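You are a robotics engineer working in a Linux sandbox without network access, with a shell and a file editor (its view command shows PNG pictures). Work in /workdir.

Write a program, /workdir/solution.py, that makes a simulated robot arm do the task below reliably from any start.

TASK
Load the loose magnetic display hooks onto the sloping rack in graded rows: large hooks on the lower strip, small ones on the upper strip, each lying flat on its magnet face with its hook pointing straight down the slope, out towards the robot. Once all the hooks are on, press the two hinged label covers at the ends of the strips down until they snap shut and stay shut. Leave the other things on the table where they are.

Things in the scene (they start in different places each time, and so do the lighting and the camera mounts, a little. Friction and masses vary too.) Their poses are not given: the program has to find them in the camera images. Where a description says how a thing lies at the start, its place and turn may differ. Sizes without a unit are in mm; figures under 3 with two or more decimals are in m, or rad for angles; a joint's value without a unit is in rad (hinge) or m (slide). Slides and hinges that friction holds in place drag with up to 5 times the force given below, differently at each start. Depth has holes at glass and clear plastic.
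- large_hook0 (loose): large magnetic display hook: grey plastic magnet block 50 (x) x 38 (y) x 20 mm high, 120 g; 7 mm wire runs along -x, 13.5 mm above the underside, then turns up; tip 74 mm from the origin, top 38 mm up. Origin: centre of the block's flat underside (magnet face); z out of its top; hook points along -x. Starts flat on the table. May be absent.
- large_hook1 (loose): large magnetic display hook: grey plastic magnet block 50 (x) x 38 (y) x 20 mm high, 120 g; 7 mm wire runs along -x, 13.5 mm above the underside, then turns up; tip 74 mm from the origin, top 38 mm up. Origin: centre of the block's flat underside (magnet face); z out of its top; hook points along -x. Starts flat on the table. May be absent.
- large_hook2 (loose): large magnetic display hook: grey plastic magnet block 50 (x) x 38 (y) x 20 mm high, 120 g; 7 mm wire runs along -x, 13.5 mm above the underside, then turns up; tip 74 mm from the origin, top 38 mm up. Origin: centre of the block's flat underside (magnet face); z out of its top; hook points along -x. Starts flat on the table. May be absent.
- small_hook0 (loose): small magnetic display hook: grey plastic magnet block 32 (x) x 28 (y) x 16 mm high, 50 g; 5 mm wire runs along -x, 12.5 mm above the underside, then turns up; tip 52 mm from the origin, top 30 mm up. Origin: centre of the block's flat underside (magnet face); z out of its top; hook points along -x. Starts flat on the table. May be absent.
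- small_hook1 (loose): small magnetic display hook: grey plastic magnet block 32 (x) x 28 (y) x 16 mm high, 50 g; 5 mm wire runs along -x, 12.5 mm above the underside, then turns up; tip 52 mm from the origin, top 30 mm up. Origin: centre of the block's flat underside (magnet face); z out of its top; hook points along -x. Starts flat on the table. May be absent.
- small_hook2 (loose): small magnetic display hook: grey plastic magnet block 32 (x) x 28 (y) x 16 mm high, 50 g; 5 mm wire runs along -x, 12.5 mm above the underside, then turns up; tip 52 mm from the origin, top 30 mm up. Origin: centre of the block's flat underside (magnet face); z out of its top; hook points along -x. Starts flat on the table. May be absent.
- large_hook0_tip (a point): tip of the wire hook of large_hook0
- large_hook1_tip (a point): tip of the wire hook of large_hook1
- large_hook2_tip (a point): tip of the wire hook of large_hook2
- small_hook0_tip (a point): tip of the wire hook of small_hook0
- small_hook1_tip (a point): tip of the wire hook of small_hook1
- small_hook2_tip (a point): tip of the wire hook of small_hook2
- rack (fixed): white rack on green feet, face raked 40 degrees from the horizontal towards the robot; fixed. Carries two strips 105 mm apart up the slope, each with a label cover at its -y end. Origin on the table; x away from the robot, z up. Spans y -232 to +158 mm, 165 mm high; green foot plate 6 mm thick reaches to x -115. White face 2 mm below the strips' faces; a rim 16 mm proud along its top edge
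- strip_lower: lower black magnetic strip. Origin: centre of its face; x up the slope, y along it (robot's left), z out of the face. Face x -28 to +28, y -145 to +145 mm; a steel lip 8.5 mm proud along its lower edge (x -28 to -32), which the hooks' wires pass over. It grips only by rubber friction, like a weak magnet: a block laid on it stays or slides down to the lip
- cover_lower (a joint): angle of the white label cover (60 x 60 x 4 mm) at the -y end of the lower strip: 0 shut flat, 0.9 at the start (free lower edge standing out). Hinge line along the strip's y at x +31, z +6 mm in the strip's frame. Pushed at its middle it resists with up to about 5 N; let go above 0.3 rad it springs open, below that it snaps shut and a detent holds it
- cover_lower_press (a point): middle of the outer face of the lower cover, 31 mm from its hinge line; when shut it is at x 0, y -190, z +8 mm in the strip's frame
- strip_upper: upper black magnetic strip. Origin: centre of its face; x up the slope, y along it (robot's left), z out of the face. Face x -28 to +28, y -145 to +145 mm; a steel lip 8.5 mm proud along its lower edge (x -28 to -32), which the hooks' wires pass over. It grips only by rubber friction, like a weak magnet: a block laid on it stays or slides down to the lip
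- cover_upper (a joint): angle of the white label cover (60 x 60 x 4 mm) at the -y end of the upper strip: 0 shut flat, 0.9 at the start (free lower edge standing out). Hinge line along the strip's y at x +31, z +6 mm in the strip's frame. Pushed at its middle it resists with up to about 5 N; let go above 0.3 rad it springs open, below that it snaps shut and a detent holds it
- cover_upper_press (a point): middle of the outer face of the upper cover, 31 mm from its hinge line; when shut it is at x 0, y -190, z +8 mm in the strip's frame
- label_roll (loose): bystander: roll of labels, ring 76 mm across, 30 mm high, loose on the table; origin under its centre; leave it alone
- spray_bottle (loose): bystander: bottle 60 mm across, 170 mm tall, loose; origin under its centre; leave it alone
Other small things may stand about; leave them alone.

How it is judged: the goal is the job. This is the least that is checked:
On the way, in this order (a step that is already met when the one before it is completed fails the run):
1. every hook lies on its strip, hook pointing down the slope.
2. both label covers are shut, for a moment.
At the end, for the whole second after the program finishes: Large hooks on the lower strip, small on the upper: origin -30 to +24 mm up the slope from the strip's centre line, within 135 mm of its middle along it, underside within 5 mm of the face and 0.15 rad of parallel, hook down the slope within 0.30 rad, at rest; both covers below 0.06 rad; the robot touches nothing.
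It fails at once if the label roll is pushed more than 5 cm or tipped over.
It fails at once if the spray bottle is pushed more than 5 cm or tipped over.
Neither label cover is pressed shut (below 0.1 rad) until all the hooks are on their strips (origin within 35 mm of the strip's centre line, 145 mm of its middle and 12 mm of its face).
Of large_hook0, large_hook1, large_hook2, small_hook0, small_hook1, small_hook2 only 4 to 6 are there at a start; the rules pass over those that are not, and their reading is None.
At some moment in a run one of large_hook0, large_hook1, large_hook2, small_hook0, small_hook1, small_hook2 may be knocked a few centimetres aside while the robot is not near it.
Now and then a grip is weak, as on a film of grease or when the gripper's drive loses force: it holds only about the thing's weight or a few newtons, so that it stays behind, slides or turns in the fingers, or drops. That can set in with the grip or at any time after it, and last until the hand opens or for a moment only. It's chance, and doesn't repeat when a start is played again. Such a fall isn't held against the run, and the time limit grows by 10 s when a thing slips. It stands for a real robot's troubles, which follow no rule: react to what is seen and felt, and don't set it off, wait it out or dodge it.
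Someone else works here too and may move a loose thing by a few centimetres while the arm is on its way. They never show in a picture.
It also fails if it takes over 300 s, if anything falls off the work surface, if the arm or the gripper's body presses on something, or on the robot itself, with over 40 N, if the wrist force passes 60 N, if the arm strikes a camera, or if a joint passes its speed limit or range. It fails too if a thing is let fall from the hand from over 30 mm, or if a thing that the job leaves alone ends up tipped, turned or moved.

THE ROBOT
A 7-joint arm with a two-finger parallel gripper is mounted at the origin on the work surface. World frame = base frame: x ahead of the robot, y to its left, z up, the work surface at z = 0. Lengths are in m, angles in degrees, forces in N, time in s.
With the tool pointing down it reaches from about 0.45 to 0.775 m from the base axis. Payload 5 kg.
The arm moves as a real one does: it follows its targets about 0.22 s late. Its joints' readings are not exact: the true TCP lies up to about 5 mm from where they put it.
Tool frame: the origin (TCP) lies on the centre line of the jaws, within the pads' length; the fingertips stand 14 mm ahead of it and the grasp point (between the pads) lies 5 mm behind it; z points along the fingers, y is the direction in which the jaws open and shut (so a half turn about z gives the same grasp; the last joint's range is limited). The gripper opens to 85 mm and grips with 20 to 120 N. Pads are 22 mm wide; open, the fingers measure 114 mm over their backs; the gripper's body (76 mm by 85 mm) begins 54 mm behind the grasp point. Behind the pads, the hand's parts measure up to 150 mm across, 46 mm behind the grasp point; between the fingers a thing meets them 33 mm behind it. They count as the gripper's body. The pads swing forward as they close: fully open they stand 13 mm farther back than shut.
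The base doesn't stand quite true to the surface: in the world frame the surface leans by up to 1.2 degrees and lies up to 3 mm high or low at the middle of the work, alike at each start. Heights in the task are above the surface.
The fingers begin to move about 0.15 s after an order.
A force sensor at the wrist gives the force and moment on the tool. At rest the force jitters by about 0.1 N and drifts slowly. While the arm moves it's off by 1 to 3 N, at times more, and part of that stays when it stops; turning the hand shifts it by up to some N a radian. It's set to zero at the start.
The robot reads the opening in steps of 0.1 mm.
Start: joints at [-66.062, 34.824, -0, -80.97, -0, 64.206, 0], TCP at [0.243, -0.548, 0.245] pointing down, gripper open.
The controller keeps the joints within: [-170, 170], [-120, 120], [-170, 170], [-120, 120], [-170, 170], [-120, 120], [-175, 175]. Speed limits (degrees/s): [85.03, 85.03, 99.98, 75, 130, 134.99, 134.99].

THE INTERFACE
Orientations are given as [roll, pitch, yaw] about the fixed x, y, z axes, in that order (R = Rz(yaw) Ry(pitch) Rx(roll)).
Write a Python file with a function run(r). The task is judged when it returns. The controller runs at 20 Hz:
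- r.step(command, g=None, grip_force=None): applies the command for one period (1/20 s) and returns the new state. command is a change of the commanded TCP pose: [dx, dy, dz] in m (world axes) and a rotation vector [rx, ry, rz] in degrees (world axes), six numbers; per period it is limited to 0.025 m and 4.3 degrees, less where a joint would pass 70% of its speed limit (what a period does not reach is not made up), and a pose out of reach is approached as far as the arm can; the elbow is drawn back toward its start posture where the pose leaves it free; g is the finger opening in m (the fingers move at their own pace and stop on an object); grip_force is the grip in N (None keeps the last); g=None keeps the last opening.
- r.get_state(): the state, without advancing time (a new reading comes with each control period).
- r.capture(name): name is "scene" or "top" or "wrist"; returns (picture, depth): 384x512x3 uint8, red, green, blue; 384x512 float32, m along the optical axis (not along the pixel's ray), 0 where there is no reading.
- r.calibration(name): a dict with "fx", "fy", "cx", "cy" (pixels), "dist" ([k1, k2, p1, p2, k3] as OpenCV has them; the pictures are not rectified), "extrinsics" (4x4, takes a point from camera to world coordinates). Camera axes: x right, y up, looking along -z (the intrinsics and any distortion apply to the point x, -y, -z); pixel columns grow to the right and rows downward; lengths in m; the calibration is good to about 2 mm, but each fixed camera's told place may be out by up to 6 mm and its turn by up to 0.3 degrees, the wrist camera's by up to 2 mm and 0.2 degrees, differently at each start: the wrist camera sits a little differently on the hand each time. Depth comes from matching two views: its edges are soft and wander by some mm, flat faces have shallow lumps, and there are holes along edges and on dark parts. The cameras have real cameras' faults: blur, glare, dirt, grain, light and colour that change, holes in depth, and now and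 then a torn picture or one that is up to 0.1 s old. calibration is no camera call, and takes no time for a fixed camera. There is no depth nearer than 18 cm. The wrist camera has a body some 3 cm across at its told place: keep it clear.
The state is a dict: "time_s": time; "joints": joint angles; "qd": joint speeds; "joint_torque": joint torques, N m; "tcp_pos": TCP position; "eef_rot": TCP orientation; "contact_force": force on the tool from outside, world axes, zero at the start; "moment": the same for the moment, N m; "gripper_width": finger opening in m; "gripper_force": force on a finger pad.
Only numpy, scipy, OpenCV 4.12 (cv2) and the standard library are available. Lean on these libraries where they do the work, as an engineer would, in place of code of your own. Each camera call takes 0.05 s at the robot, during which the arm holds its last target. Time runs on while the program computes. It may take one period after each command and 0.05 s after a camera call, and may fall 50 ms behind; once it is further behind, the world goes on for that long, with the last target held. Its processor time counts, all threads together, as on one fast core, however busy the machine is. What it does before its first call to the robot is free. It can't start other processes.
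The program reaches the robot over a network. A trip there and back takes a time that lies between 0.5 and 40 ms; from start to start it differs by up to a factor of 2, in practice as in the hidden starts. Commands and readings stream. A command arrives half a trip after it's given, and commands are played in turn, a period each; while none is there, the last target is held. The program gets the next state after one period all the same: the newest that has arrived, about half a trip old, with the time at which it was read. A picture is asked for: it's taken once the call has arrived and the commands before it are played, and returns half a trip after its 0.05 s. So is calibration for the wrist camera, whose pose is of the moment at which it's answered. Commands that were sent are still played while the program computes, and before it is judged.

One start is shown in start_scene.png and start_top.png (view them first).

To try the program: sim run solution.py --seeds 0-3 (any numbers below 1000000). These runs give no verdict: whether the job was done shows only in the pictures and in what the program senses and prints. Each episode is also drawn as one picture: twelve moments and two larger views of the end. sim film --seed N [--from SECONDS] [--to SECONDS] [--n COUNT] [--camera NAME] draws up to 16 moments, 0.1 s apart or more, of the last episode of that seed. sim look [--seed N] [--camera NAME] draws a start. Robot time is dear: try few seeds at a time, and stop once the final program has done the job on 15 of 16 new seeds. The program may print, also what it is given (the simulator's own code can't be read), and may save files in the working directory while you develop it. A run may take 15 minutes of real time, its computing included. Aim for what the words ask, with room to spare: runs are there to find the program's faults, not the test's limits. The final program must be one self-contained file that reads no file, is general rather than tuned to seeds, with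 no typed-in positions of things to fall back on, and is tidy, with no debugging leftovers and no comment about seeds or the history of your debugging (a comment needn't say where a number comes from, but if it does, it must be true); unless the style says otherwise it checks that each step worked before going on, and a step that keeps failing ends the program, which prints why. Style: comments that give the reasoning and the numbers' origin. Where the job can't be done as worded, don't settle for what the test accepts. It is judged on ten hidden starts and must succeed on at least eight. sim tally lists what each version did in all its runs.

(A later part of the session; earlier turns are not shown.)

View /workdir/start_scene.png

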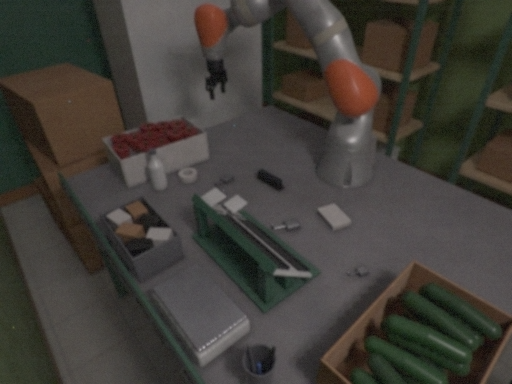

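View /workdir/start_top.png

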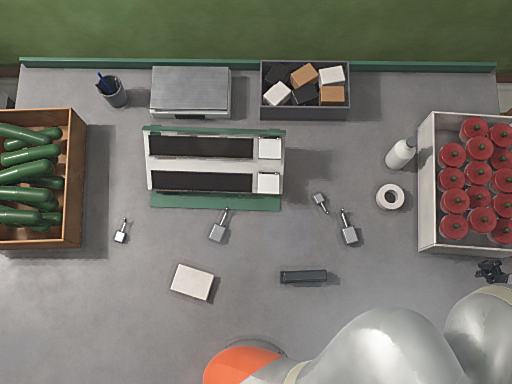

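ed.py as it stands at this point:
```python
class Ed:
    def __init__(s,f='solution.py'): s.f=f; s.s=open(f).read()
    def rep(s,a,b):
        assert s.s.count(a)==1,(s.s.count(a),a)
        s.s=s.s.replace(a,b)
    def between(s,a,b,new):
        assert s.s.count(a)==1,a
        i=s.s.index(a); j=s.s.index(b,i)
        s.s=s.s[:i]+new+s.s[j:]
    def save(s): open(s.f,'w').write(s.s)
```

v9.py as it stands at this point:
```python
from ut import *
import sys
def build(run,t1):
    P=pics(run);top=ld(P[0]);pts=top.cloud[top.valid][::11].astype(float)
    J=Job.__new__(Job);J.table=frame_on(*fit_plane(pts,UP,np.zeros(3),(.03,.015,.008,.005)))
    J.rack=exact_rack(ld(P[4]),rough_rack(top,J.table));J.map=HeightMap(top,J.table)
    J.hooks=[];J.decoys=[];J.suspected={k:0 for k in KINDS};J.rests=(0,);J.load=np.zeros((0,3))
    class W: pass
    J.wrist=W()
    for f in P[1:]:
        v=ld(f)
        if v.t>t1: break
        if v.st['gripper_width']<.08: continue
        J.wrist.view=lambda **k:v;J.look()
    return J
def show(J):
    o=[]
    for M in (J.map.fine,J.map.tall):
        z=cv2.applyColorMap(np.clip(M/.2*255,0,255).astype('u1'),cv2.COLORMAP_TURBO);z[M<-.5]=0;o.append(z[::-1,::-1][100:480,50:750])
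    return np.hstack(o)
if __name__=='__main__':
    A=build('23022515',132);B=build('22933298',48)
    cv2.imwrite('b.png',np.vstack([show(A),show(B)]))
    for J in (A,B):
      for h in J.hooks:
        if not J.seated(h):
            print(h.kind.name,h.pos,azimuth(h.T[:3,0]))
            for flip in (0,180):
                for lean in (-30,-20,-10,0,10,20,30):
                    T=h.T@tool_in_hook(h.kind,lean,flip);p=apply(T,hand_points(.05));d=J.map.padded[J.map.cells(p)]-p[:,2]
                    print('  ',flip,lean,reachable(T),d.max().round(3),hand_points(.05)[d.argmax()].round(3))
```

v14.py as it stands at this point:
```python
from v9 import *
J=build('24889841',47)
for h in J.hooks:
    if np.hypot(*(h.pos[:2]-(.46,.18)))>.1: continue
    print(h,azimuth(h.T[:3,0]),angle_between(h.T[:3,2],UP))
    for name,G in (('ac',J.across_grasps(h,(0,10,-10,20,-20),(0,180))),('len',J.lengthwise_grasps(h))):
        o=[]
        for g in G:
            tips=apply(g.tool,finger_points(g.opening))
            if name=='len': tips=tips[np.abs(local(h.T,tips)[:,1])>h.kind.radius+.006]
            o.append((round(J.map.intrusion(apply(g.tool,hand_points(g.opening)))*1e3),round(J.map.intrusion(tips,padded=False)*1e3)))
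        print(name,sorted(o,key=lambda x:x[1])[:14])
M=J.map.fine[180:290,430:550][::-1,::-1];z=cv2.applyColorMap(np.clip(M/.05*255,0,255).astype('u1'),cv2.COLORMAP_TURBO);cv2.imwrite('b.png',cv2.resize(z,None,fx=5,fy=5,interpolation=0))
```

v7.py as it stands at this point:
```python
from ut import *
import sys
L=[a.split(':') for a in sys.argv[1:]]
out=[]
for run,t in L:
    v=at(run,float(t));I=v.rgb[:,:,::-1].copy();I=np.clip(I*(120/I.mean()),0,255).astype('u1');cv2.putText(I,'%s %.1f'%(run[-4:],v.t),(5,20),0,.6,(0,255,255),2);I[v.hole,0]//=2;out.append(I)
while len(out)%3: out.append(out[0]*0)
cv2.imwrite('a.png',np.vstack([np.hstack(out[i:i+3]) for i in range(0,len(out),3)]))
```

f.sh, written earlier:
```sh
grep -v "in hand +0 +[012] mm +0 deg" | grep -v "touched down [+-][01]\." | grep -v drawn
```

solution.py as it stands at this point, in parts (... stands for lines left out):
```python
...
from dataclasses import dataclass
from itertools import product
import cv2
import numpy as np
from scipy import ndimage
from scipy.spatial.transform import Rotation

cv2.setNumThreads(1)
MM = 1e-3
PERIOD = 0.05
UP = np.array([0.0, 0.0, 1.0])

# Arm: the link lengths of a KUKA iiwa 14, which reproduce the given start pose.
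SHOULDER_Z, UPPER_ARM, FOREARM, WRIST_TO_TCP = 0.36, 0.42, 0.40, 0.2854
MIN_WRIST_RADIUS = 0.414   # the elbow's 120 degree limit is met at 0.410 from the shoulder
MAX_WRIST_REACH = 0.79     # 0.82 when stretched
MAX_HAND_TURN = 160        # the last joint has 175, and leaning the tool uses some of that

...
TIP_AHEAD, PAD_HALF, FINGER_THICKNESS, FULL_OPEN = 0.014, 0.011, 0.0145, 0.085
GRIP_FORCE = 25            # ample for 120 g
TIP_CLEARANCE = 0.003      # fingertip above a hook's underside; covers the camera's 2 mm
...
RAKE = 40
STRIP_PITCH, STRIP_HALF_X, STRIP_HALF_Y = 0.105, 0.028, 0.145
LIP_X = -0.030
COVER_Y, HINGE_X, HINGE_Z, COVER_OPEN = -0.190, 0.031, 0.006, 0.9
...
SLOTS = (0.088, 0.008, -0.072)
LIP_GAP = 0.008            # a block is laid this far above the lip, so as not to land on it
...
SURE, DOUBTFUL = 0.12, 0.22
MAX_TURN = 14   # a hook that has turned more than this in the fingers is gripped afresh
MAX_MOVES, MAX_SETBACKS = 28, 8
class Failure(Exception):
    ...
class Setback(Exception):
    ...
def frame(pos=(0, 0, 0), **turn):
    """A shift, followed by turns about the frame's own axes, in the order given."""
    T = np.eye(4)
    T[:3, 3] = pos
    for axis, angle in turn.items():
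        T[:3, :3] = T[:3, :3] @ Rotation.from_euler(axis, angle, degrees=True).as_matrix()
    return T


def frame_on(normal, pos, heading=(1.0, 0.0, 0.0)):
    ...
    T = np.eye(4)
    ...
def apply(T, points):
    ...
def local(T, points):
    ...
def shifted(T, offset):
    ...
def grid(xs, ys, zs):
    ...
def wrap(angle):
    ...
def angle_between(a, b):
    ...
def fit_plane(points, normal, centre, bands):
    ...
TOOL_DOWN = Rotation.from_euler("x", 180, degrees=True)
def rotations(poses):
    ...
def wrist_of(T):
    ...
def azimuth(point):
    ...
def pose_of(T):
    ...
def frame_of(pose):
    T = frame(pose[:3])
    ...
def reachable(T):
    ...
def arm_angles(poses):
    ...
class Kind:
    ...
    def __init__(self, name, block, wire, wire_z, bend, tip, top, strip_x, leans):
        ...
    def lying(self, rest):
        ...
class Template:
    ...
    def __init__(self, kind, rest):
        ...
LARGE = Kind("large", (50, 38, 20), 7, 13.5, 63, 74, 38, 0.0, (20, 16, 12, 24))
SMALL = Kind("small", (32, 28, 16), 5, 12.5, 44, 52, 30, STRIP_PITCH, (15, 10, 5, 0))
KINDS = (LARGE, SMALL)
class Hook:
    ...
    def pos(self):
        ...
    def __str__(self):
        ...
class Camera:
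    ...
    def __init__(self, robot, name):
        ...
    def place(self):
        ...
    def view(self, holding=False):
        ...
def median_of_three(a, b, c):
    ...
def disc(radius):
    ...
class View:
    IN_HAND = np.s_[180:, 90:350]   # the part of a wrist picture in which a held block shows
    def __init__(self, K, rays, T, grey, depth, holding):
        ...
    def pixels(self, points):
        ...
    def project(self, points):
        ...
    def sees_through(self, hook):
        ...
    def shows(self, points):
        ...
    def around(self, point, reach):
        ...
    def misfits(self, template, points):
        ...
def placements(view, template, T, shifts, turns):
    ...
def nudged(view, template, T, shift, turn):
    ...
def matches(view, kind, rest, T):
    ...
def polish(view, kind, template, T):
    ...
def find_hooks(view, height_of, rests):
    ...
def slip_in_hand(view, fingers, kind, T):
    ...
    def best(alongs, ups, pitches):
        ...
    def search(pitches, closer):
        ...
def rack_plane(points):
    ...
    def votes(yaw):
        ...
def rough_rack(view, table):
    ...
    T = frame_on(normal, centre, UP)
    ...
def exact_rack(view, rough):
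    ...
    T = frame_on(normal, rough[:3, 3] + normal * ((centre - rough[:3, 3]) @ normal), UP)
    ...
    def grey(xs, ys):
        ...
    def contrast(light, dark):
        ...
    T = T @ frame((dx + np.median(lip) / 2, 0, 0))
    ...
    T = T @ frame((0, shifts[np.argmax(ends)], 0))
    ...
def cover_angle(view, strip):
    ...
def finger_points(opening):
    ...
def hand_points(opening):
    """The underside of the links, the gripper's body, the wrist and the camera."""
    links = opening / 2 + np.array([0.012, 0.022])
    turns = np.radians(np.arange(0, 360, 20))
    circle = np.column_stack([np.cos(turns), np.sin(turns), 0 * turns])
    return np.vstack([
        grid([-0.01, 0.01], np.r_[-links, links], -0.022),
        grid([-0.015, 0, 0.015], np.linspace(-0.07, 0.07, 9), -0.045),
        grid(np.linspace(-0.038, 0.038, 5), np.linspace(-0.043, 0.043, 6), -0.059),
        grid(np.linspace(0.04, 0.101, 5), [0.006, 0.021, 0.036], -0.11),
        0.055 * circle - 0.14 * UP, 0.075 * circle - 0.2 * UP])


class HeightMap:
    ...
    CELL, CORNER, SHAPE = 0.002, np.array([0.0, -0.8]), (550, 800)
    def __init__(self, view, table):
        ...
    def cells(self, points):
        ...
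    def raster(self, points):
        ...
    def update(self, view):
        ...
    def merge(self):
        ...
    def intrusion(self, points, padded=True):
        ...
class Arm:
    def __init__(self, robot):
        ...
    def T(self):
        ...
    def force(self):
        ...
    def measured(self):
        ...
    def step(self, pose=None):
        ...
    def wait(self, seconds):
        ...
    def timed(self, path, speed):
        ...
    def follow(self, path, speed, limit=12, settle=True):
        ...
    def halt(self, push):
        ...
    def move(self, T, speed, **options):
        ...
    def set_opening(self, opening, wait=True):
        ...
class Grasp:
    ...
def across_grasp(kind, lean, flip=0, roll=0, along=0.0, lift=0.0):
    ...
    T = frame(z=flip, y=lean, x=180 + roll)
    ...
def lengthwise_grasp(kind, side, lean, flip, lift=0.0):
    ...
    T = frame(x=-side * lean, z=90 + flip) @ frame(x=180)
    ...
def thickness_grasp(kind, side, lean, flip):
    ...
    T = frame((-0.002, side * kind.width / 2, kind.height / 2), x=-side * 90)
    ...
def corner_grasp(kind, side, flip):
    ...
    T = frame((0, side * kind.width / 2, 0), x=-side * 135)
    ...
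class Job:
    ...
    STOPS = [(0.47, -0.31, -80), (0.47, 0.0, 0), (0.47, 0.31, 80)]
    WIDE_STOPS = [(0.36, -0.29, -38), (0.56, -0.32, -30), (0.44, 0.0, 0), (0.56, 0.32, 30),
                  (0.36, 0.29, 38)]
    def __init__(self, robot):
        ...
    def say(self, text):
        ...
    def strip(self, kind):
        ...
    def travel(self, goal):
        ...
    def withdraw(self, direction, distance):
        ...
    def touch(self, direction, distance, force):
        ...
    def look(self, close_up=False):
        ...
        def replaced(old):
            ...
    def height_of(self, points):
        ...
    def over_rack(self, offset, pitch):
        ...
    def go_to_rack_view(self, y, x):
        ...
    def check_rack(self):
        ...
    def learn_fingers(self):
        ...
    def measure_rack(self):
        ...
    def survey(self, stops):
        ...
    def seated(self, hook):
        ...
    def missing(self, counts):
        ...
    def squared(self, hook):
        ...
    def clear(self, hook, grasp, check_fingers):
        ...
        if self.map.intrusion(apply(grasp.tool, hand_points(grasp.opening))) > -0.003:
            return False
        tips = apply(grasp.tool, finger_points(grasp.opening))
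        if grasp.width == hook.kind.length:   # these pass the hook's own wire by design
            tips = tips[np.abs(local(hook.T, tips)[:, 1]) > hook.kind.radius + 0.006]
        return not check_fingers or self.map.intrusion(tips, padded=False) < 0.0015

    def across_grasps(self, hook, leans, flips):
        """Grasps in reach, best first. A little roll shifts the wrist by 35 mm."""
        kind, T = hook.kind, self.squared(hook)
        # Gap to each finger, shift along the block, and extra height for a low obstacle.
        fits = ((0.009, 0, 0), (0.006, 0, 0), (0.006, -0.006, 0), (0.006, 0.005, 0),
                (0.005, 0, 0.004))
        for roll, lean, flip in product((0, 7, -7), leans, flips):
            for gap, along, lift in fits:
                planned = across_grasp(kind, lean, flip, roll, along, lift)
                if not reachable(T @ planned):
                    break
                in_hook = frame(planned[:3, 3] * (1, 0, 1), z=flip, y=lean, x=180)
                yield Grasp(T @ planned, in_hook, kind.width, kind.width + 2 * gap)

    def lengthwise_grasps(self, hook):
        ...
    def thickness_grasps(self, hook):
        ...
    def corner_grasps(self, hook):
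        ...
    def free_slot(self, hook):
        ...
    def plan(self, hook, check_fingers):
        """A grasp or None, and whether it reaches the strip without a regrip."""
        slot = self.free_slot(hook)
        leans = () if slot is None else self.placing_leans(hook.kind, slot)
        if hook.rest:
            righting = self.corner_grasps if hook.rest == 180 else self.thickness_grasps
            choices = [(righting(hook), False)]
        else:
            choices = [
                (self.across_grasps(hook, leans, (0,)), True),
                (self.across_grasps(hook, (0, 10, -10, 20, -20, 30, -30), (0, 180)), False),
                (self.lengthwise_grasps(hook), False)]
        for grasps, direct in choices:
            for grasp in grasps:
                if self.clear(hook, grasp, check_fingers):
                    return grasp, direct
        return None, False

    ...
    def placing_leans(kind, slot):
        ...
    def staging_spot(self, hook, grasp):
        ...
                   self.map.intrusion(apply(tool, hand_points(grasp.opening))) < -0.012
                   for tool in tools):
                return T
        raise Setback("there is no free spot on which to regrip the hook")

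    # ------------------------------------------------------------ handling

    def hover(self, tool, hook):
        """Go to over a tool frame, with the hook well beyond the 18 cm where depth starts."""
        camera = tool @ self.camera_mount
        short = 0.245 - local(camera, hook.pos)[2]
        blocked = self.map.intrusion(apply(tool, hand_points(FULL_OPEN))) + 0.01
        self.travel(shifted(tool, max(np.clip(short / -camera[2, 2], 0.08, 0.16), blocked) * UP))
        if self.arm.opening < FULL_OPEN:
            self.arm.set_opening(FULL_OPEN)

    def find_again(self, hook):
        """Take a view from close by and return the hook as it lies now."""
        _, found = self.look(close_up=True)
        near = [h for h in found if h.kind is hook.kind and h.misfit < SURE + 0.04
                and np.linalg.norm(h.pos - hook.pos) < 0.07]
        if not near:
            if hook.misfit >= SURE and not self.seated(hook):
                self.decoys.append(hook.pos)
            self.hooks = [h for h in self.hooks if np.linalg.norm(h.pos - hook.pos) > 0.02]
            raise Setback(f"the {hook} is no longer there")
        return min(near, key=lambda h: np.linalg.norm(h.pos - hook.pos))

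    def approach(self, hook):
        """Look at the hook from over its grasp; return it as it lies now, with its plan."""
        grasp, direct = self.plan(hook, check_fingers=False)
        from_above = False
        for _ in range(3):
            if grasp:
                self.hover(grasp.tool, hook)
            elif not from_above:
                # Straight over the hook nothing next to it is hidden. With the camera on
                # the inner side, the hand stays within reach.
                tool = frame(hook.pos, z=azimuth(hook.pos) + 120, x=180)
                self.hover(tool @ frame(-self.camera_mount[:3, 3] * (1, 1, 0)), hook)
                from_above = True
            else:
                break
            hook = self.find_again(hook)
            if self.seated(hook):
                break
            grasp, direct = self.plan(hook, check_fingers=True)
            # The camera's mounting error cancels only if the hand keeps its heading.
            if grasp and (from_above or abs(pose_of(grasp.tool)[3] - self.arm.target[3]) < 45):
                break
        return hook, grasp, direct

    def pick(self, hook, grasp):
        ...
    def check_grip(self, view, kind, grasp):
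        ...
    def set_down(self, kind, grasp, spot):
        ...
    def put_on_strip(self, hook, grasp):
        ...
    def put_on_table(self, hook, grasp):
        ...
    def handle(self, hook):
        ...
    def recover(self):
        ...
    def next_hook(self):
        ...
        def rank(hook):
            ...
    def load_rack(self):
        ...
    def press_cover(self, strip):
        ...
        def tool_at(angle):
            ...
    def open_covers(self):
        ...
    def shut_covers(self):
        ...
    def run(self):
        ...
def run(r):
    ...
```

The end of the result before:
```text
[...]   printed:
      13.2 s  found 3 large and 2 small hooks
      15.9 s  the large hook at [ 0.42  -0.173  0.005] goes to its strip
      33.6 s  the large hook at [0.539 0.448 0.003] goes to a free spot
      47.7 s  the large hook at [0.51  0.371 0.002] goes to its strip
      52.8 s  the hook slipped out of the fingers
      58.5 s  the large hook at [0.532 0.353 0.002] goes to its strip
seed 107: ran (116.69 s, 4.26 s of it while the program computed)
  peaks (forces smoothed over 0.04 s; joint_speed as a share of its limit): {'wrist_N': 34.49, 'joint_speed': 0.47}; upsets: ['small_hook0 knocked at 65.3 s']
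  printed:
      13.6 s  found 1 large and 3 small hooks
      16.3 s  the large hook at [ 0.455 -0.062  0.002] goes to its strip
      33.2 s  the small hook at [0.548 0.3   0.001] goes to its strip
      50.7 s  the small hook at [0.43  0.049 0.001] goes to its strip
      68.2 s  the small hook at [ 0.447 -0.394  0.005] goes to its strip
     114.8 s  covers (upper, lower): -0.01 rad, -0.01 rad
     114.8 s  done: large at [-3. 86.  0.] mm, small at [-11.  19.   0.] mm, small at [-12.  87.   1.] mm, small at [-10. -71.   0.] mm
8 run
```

```bash
cd /workdir; sim film --seed 106 --from 72.5 --to 75.9 --n 12 --camera wrist; sim film --seed 106 --from 72.5 --to 75.9 --n 6 --camera top
```

```text
picture: /workdir/pics/part_3_106.png
picture: /workdir/pics/part_4_106.png
```

View /workdir/pics/part_3_106.png

View /workdir/pics/part_4_106.png

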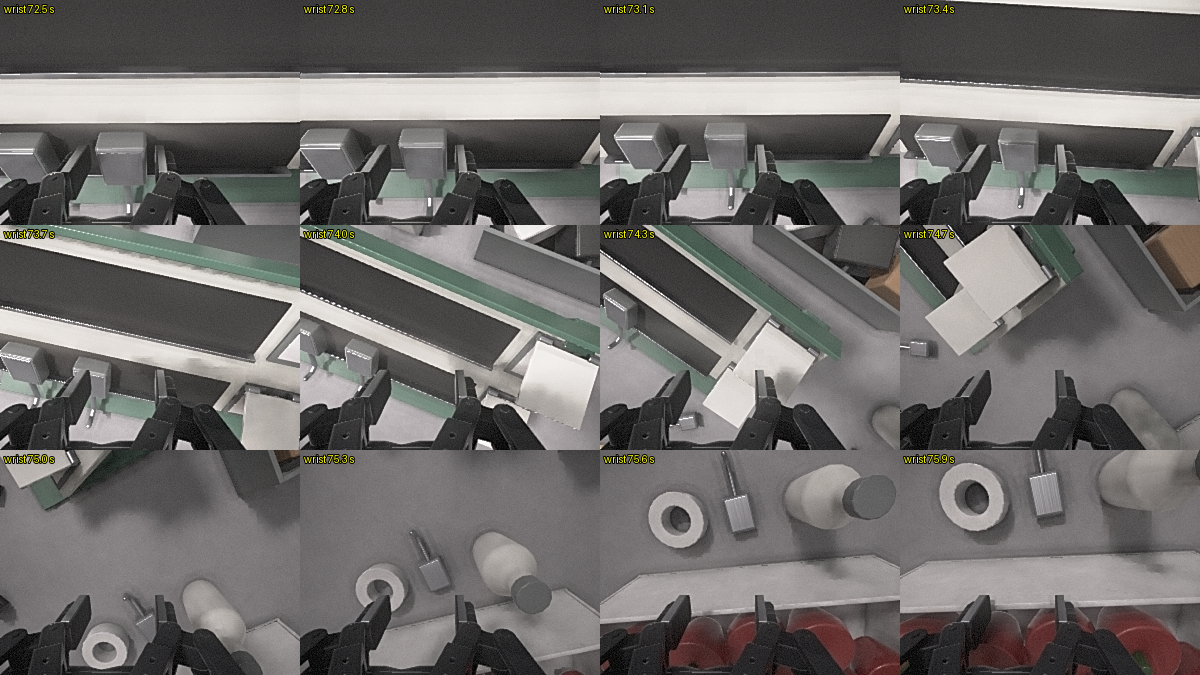

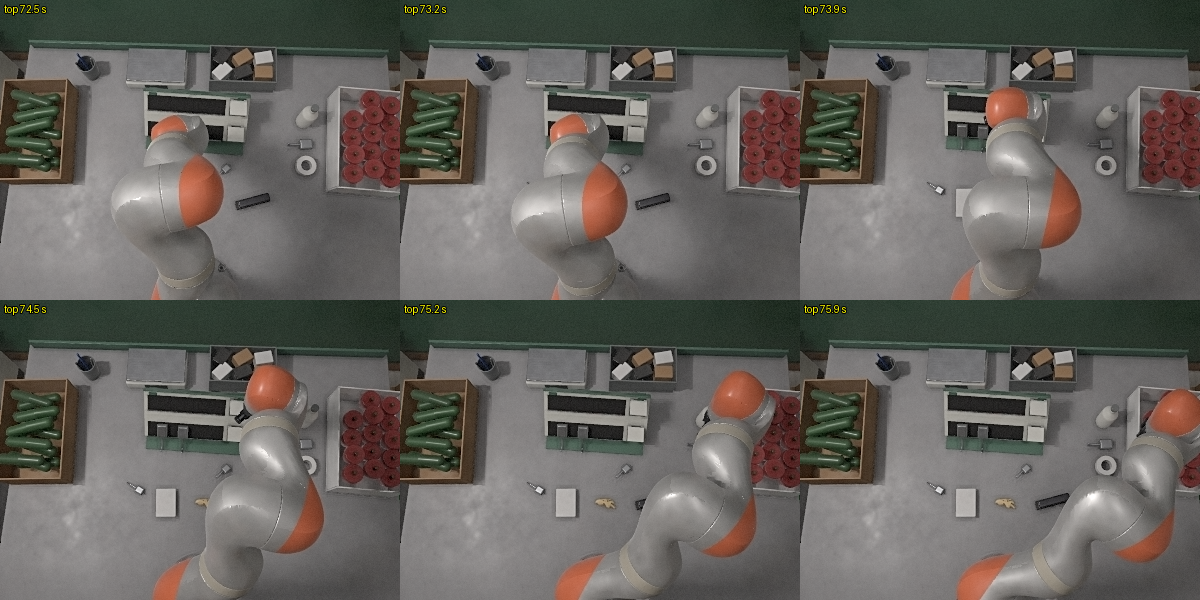

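```bash
cd /workdir; python3 - <<'E'
from ed import Ed
e=Ed();rep=e.rep
e.between("    def hover(self","    def find_again(",'''    def rise_over(self, tool, hook):
        """How far over a tool frame the open hand is clear of everything, and the hook is
        well beyond the 18 cm at which depth starts."""
        camera = tool @ self.camera_mount
        short = 0.245 - local(camera, hook.pos)[2]
        hand = np.vstack([finger_points(FULL_OPEN), hand_points(FULL_OPEN)])
        return max(np.clip(short / -camera[2, 2], 0.08, 0.16),
                   self.map.intrusion(apply(tool, hand)) + 0.025)

    def hover(self, tool, hook):
        self.travel(shifted(tool, self.rise_over(tool, hook) * UP))
        if self.arm.opening < FULL_OPEN:
            self.arm.set_opening(FULL_OPEN)

    def overhead(self, hook):
        """A tool frame that puts the camera straight over the hook, where nothing is hidden."""
        back = frame(-self.camera_mount[:3, 3] * (1, 1, 0))
        tools = [frame(hook.pos, z=azimuth(hook.pos) + turn, x=180) @ back
                 for turn in (0, 40, -40, 80, -80, 120, -120, 150, -150)]
        return min(tools, key=lambda tool: (not reachable(tool), self.rise_over(tool, hook)))

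''')
e.between("                # Straight over the hook nothing","                from_above = True","                self.hover(self.overhead(hook), hook)\n")
e.save()
E
cat solution.py tail.py > t.py; sim run t.py --seeds 106 | sh f.sh
```

```text
seed 106: ran (173.99 s, 22.24 s of it while the program computed)
  peaks (forces smoothed over 0.04 s; joint_speed as a share of its limit): {'wrist_N': 28.2, 'joint_speed': 0.55}; upsets: ['large_hook1 knocked at 48.1 s']
  printed:
    d/run_26116006
      13.4 s  found 3 large and 2 small hooks
      16.1 s  the large hook at [ 0.42  -0.173  0.005] goes to its strip
      33.8 s  the large hook at [0.539 0.448 0.003] goes to a free spot
      47.9 s  the large hook at [0.511 0.371 0.002] goes to its strip
      52.4 s  the hook slipped out of the fingers
      60.0 s  there is no room to grip the large hook at [ 0.552 -0.4    0.008]
      67.7 s  the small hook at [ 0.447 -0.09   0.005] goes to its strip
      86.4 s  the small hook at [0.351 0.238 0.002] goes to its strip
     105.1 s  the large hook at [0.51  0.371 0.002] goes to its strip
     123.6 s  there is no room to grip the large hook at [ 0.552 -0.4    0.008]
     130.5 s  there is no room to grip the large hook at [ 0.552 -0.4    0.008]
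     137.3 s  there is no room to grip the large hook at [ 0.551 -0.399  0.008]
     144.6 s  there is no room to grip the large hook at [ 0.551 -0.399  0.008]
     152.1 s  there is no room to grip the large hook at [ 0.551 -0.4    0.008]
     159.4 s  the large hook at [ 0.552 -0.4    0.008] goes to a free spot
     163.7 s  the hook was moved at the last moment
     171.1 s  there is no room to grip the large hook at [ 0.551 -0.401  0.008]
    stopped: too many setbacks; the last: there is no room to grip the large hook at [ 0.551 -0.401  0.008]
    qmin [ -66.   14.  -25. -118.  -37.   -7.  -78.] qmax [ 55.  69.  25. -54.  23.  84. 139.]
    F [(28.9, 18), (81.5, 21), (100.1, 28), (118.8, 22)]
1 run
```

```bash
cd /workdir; cat > v14.py <<'E'
from v9 import *
J=build('26116006',124)
h=[h for h in J.hooks if h.pos[1]<-.35][0]
print(h,azimuth(h.T[:3,0]))
def rep(name,ih,op):
    T=h.T@ih;P=hand_points(op);p=apply(T,P);d=J.map.padded[J.map.cells(p)]-p[:,2];d2=J.map.fine[J.map.cells(p)]-p[:,2]
    print(name,reachable(T),np.linalg.norm(wrist_of(T)-(0,0,.36)).round(3),d.max().round(3),P[d.argmax()].round(3),p[d.argmax()].round(3),'unpadded',d2.max().round(3),'tips',J.map.intrusion(apply(T,finger_points(op)),False).round(3))
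for flip in (0,180):
  for lean in (-30,-20,-10,0,10):
    l=lean if flip==0 else -lean
    for roll in (0,7,-7): rep(('ac',flip,l,roll),across_grasp(LARGE,l,flip,roll),.05)
for side in (1,-1):
  for flip in (0,180):
    for lean in (0,12,24): rep(('len',side,flip,lean),lengthwise_grasp(LARGE,side,lean,flip),.06)
o=[]
for M in (J.map.fine,J.map.tall,J.map.near):
    M=M[210:350,130:290][::-1,::-1];z=cv2.applyColorMap(np.clip(M/.2*255,0,255).astype('u1'),cv2.COLORMAP_TURBO);o.append(cv2.resize(z,None,fx=3,fy=3,interpolation=0))
cv2.imwrite('b.png',np.hstack(o))
E
python3 v14.py; python3 v7.py 26116006:123.6 26116006:159.4 26116006:163.7
```

View /workdir/b.png

View /workdir/a.png

```text
large hook at [ 0.552 -0.4    0.008] -85.81874305010923
('ac', 0, -30, 0) True 0.6 0.052 [ 0.015 -0.07  -0.045] [ 0.62  -0.38   0.076] unpadded -0.017 tips -0.002
('ac', 0, -30, 7) True 0.57 0.021 [ 0.015 -0.07  -0.045] [ 0.613 -0.376  0.086] unpadded -0.004 tips -0.001
('ac', 0, -30, -7) True 0.632 0.107 [ 0.015 -0.07  -0.045] [ 0.626 -0.384  0.071] unpadded 0.051 tips -0.001
('ac', 0, -20, 0) True 0.621 0.06 [ 0.015 -0.07  -0.045] [ 0.62  -0.389  0.076] unpadded 0.045 tips -0.002
('ac', 0, -20, 7) True 0.592 0.036 [ 0.015 -0.07  -0.045] [ 0.613 -0.387  0.087] unpadded -0.005 tips -0.002
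('ac', 0, -20, -7) True 0.651 0.108 [ 0.015 -0.07  -0.045] [ 0.627 -0.392  0.071] unpadded 0.06 tips -0.001
('ac', 0, -10, 0) True 0.648 0.099 [ 0.015 -0.07  -0.045] [ 0.621 -0.399  0.074] unpadded 0.047 tips -0.002
('ac', 0, -10, 7) True 0.62 0.043 [ 0.015 -0.07  -0.045] [ 0.614 -0.398  0.086] unpadded -0.007 tips -0.002
('ac', 0, -10, -7) True 0.677 0.112 [ 0.    -0.07  -0.045] [ 0.626 -0.385  0.067] unpadded 0.062 tips -0.001
('ac', 0, 0, 0) True 0.679 0.107 [ 0.    -0.07  -0.045] [ 0.621 -0.393  0.071] unpadded 0.05 tips -0.003
('ac', 0, 0, 7) True 0.652 0.043 [ 0.    -0.07  -0.045] [ 0.614 -0.393  0.083] unpadded 0.001 tips -0.002
('ac', 0, 0, -7) True 0.706 0.113 [ 0.    -0.07  -0.045] [ 0.627 -0.392  0.066] unpadded 0.066 tips -0.002
('ac', 0, 10, 0) True 0.713 0.065 [ 0.    -0.07  -0.045] [ 0.621 -0.402  0.072] unpadded 0.049 tips -0.003
('ac', 0, 10, 7) True 0.687 0.044 [ 0.    -0.07  -0.045] [ 0.615 -0.404  0.083] unpadded 0.031 tips -0.002
('ac', 0, 10, -7) True 0.739 0.112 [ 0.    -0.07  -0.045] [ 0.627 -0.4    0.067] unpadded 0.064 tips -0.002
('ac', 180, 30, 0) True 0.6 0.052 [-0.015  0.07  -0.045] [ 0.62  -0.38   0.076] unpadded -0.017 tips -0.002
('ac', 180, 30, 7) True 0.632 0.107 [-0.015  0.07  -0.045] [ 0.626 -0.384  0.071] unpadded 0.051 tips -0.001
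('ac', 180, 30, -7) True 0.57 0.021 [-0.015  0.07  -0.045] [ 0.613 -0.376  0.086] unpadded -0.004 tips -0.001
('ac', 180, 20, 0) True 0.621 0.06 [-0.015  0.07  -0.045] [ 0.62  -0.389  0.076] unpadded 0.045 tips -0.002
('ac', 180, 20, 7) True 0.651 0.108 [-0.015  0.07  -0.045] [ 0.627 -0.392  0.071] unpadded 0.06 tips -0.001
('ac', 180, 20, -7) True 0.592 0.036 [-0.015  0.07  -0.045] [ 0.613 -0.387  0.087] unpadded -0.005 tips -0.002
('ac', 180, 10, 0) True 0.648 0.099 [-0.015  0.07  -0.045] [ 0.621 -0.399  0.074] unpadded 0.047 tips -0.002
('ac', 180, 10, 7) True 0.677 0.112 [ 0.     0.07  -0.045] [ 0.626 -0.385  0.067] unpadded 0.062 tips -0.001
('ac', 180, 10, -7) True 0.62 0.043 [-0.015  0.07  -0.045] [ 0.614 -0.398  0.086] unpadded -0.007 tips -0.002
('ac', 180, 0, 0) True 0.679 0.107 [ 0.     0.07  -0.045] [ 0.621 -0.393  0.071] unpadded 0.05 tips -0.003
('ac', 180, 0, 7) True 0.706 0.113 [ 0.     0.07  -0.045] [ 0.627 -0.392  0.066] unpadded 0.066 tips -0.002
('ac', 180, 0, -7) True 0.652 0.043 [ 0.     0.07  -0.045] [ 0.614 -0.393  0.083] unpadded -0.008 tips -0.002
('ac', 180, -10, 0) True 0.713 0.065 [ 0.     0.07  -0.045] [ 0.621 -0.402  0.072] unpadded 0.049 tips -0.003
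('ac', 180, -10, 7) True 0.739 0.112 [ 0.     0.07  -0.045] [ 0.627 -0.4    0.067] unpadded 0.064 tips -0.002
('ac', 180, -10, -7) True 0.687 0.044 [ 0.     0.07  -0.045] [ 0.615 -0.404  0.083] unpadded 0.026 tips -0.002
('len', 1, 0, 0) True 0.694 0.043 [ 0.07   0.006 -0.11 ] [ 0.639 -0.399  0.136] unpadded 0.043 tips 0.008
('len', 1, 0, 12) True 0.743 0.057 [ 0.038  0.009 -0.059] [ 0.621 -0.403  0.078] unpadded 0.055 tips 0.003
('len', 1, 0, 24) False 0.793 0.112 [ 0.038  0.009 -0.059] [ 0.633 -0.403  0.068] unpadded 0.099 tips -0.002
('len', 1, 180, 0) True 0.694 0.025 [-0.038 -0.009 -0.059] [ 0.607 -0.404  0.085] unpadded -0.036 tips 0.008
('len', 1, 180, 12) True 0.743 0.057 [-0.038 -0.009 -0.059] [ 0.621 -0.403  0.078] unpadded 0.041 tips 0.003
('len', 1, 180, 24) False 0.793 0.112 [-0.038 -0.009 -0.059] [ 0.633 -0.403  0.068] unpadded 0.099 tips -0.002
('len', -1, 0, 0) True 0.667 0.068 [-0.015  0.07  -0.045] [ 0.524 -0.472  0.07 ] unpadded 0.043 tips 0.01
('len', -1, 0, 12) True 0.622 0.07 [-0.015  0.07  -0.045] [ 0.512 -0.473  0.068] unpadded -0.039 tips 0.005
('len', -1, 0, 24) True 0.584 0.075 [-0.015  0.07  -0.045] [ 0.502 -0.474  0.063] unpadded -0.025 tips 0.0
('len', -1, 180, 0) True 0.667 0.068 [ 0.015 -0.07  -0.045] [ 0.524 -0.472  0.07 ] unpadded -0.039 tips 0.01
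('len', -1, 180, 12) True 0.622 0.07 [ 0.015 -0.07  -0.045] [ 0.512 -0.473  0.068] unpadded -0.039 tips 0.005
('len', -1, 180, 24) True 0.584 0.075 [ 0.015 -0.07  -0.045] [ 0.502 -0.474  0.063] unpadded -0.025 tips 0.0
```

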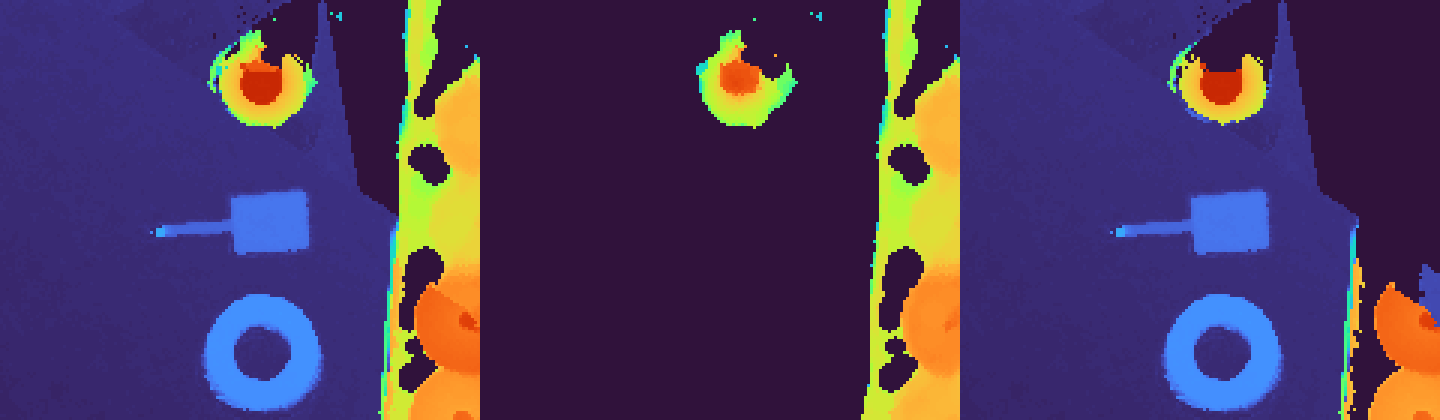

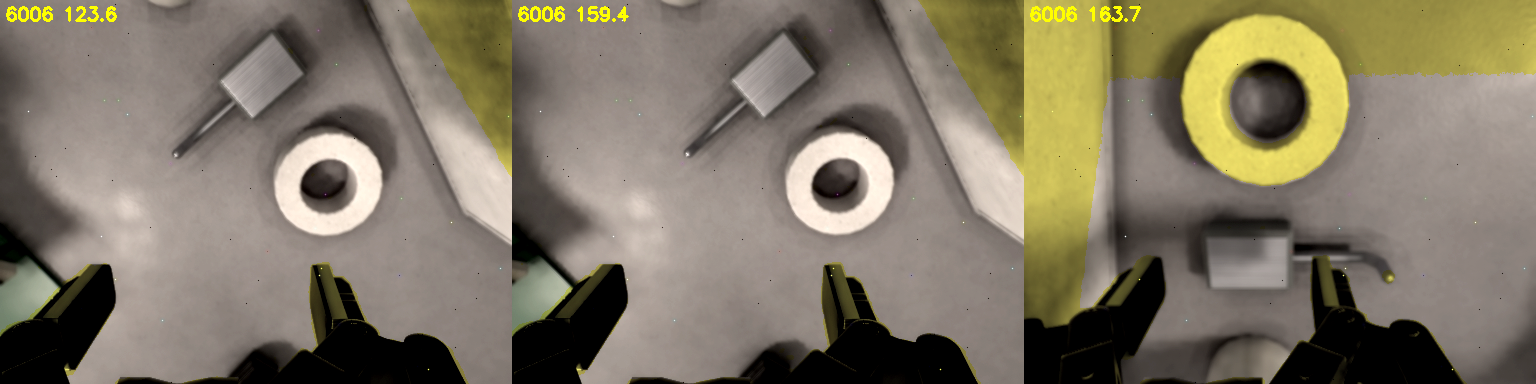

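```bash
cd /workdir; python3 - <<'E'
from ed import Ed
e=Ed();rep=e.rep
rep("np.linspace(-0.07, 0.07, 9), -0.045)","np.linspace(-widest, widest, 11), -0.045)")
rep("    links = opening / 2","    widest = 0.064 + 0.011 * opening / FULL_OPEN   # 150 mm across when open, less when shut\n    links = opening / 2")
e.between("    def across_grasps(self","                planned =",'''    def across_grasps(self, hook, leans, flips, off_centre=False):
        """Grasps in reach, best first. Rolling by 7 degrees shifts the wrist by 35 mm."""
        kind, T = hook.kind, self.squared(hook)
        # Gap to each finger, shift along the block, and extra height for a low obstacle.
        if off_centre:
            rolls = (0, 7, -7, 13, -13)
            fits = ((0.006, -0.33 * kind.length, 0), (0.006, 0.37 * kind.length, 0))
        else:
            rolls = (0, 7, -7)
            fits = ((0.009, 0, 0), (0.006, 0, 0), (0.006, -0.006, 0), (0.006, 0.005, 0),
                    (0.005, 0, 0.004))
        for roll, lean, flip in product(rolls, leans, flips):
            for gap, along, lift in fits:
''')
rep('''                if not reachable(T @ planned):
                    break
''','''                if not reachable(T @ planned):
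                    continue
''')
rep('''            choices = [
''','''            any_lean = (0, 10, -10, 20, -20, 30, -30)
            choices = [
''')
rep("(self.across_grasps(hook, (0, 10, -10, 20, -20, 30, -30), (0, 180)), False),","(self.across_grasps(hook, any_lean, (0, 180)), False),")
rep("(self.lengthwise_grasps(hook), False)]","(self.lengthwise_grasps(hook), False),\n                (self.across_grasps(hook, any_lean, (0, 180), off_centre=True), False)]")
rep("if grasp and (from_above or abs(pose_of(grasp.tool)[3] - self.arm.target[3]) < 45):","if grasp and abs(pose_of(grasp.tool)[3] - self.arm.target[3]) < 45:")
rep('''        from_above = False
        for _ in range(3):''','''        from_above = False
        for _ in range(4):''')
# a cheaper frame()
rep('''        T[:3, :3] = T[:3, :3] @ Rotation.from_euler(axis, angle, degrees=True).as_matrix()
''','''        T[:3, :3] = T[:3, :3] @ cv2.Rodrigues(np.radians(angle) * AXES[axis])[0]
''')
rep("UP = np.array([0.0, 0.0, 1.0])\n","AXES = dict(zip(\"xyz\", np.eye(3)))\nUP = AXES[\"z\"]\n")
e.save()
E
cat > mc.py <<'E'
from v9 import *
import time,collections
from multiprocessing import Pool
J=build('26116006',124)
h=[h for h in J.hooks if h.pos[1]<-.35][0];t=time.time();g,d=J.plan(h,True);print(g and (g.width,pose_of(g.tool).round(3),local(h.T,g.tool[:3,3]).round(3)),time.time()-t)
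for h in J.hooks:
    if h.pos[2]<.02:
        p=apply(h.T,grid(np.arange(-.085,.033,.001),np.arange(-.025,.025,.001),0));J.map.near[J.map.cells(p)]=h.pos[2]
J.hooks=[];J.map.merge();base=J.map.near.copy()
X,Y=np.meshgrid(np.arange(550)*.002,np.arange(800)*.002-.8,indexing='ij')
tz=-local(J.table,np.dstack([X,Y,0*X]))[...,2]
dist=ndimage.distance_transform_edt(~(J.map.fine>tz+.0045))*.002
def one(a):
    seed,lo,hi=a
    r=np.random.default_rng(seed);k=KINDS[seed%2]
    while 1:
        xy=r.uniform((.31,-.46),(.66,.46));yaw=r.uniform(0,6.28)
        if np.hypot(*xy)<.41 or np.hypot(*xy)>.72: continue
        pos=np.r_[xy,0];pos[2]=-local(J.table,pos)[2];T=frame_on(J.table[:3,2],pos,(np.cos(yaw),np.sin(yaw),0))
        blk=grid(np.linspace(-k.length/2,k.length/2,30),np.linspace(-k.width/2,k.width/2,25),k.height);w=grid(np.linspace(-k.tip,-k.length/2,40),np.linspace(-k.radius,k.radius,5),k.wire_z+k.radius);w[:15,2]=k.top
        P=apply(T,np.vstack([blk,w]));c=dist[J.map.cells(P)].min()
        if lo<c<hi: break
    J.map.near=np.maximum(base,J.map.raster(P));J.map.merge()
    h=Hook(k,T,0,0);g,d=J.plan(h,True)
    return ('none' if g is None else 'direct' if d else 'regrip'),str(h),round(np.degrees(yaw)),round(c,3)
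with Pool(4) as p:
    for lo,hi in ((.025,1),(.002,.025)):
        R=p.map(one,[(s,lo,hi) for s in range(600)]);print(lo,collections.Counter(x[0] for x in R));print(*[x[1:] for x in R if x[0]=='none'][:25],sep='\n')
E
OMP_NUM_THREADS=1 OPENBLAS_NUM_THREADS=1 python3 mc.py
```

```text
(0.038, array([ 5.5000e-01, -3.7800e-01,  2.8000e-02,  9.3884e+01,  3.0428e+01,
       -5.9300e-01]), array([-0.022, -0.   ,  0.02 ])) 0.08707571029663086
0.025 Counter({'direct': 507, 'regrip': 93})

0.002 Counter({'direct': 389, 'regrip': 193, 'none': 18})
('small hook at [ 0.499 -0.446  0.007]', 209, np.float64(0.008))
('large hook at [ 0.564 -0.444  0.008]', 353, np.float64(0.007))
('small hook at [ 0.507 -0.445  0.007]', 201, np.float64(0.01))
('large hook at [ 0.536 -0.43   0.008]', 170, np.float64(0.012))
('large hook at [ 0.587 -0.405  0.008]', 108, np.float64(0.008))
('large hook at [ 0.405 -0.424  0.006]', 294, np.float64(0.006))
('large hook at [ 0.399 -0.428  0.006]', 7, np.float64(0.004))
('small hook at [ 0.586 -0.411  0.008]', 266, np.float64(0.014))
('small hook at [ 0.423 -0.448  0.007]', 1, np.float64(0.004))
('small hook at [ 0.482 -0.451  0.007]', 202, np.float64(0.006))
('large hook at [ 0.571 -0.422  0.008]', 7, np.float64(0.007))
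('large hook at [ 0.534 -0.441  0.008]', 3, np.float64(0.006))
('small hook at [ 0.57  -0.429  0.008]', 4, np.float64(0.024))
('large hook at [ 0.586 -0.407  0.008]', 289, np.float64(0.009))
('small hook at [ 0.42  -0.443  0.007]', 318, np.float64(0.008))
('small hook at [ 0.574 -0.426  0.008]', 109, np.float64(0.01))
('large hook at [ 0.585 -0.417  0.008]', 276, np.float64(0.012))
('small hook at [ 0.416 -0.449  0.007]', 289, np.float64(0.004))
```

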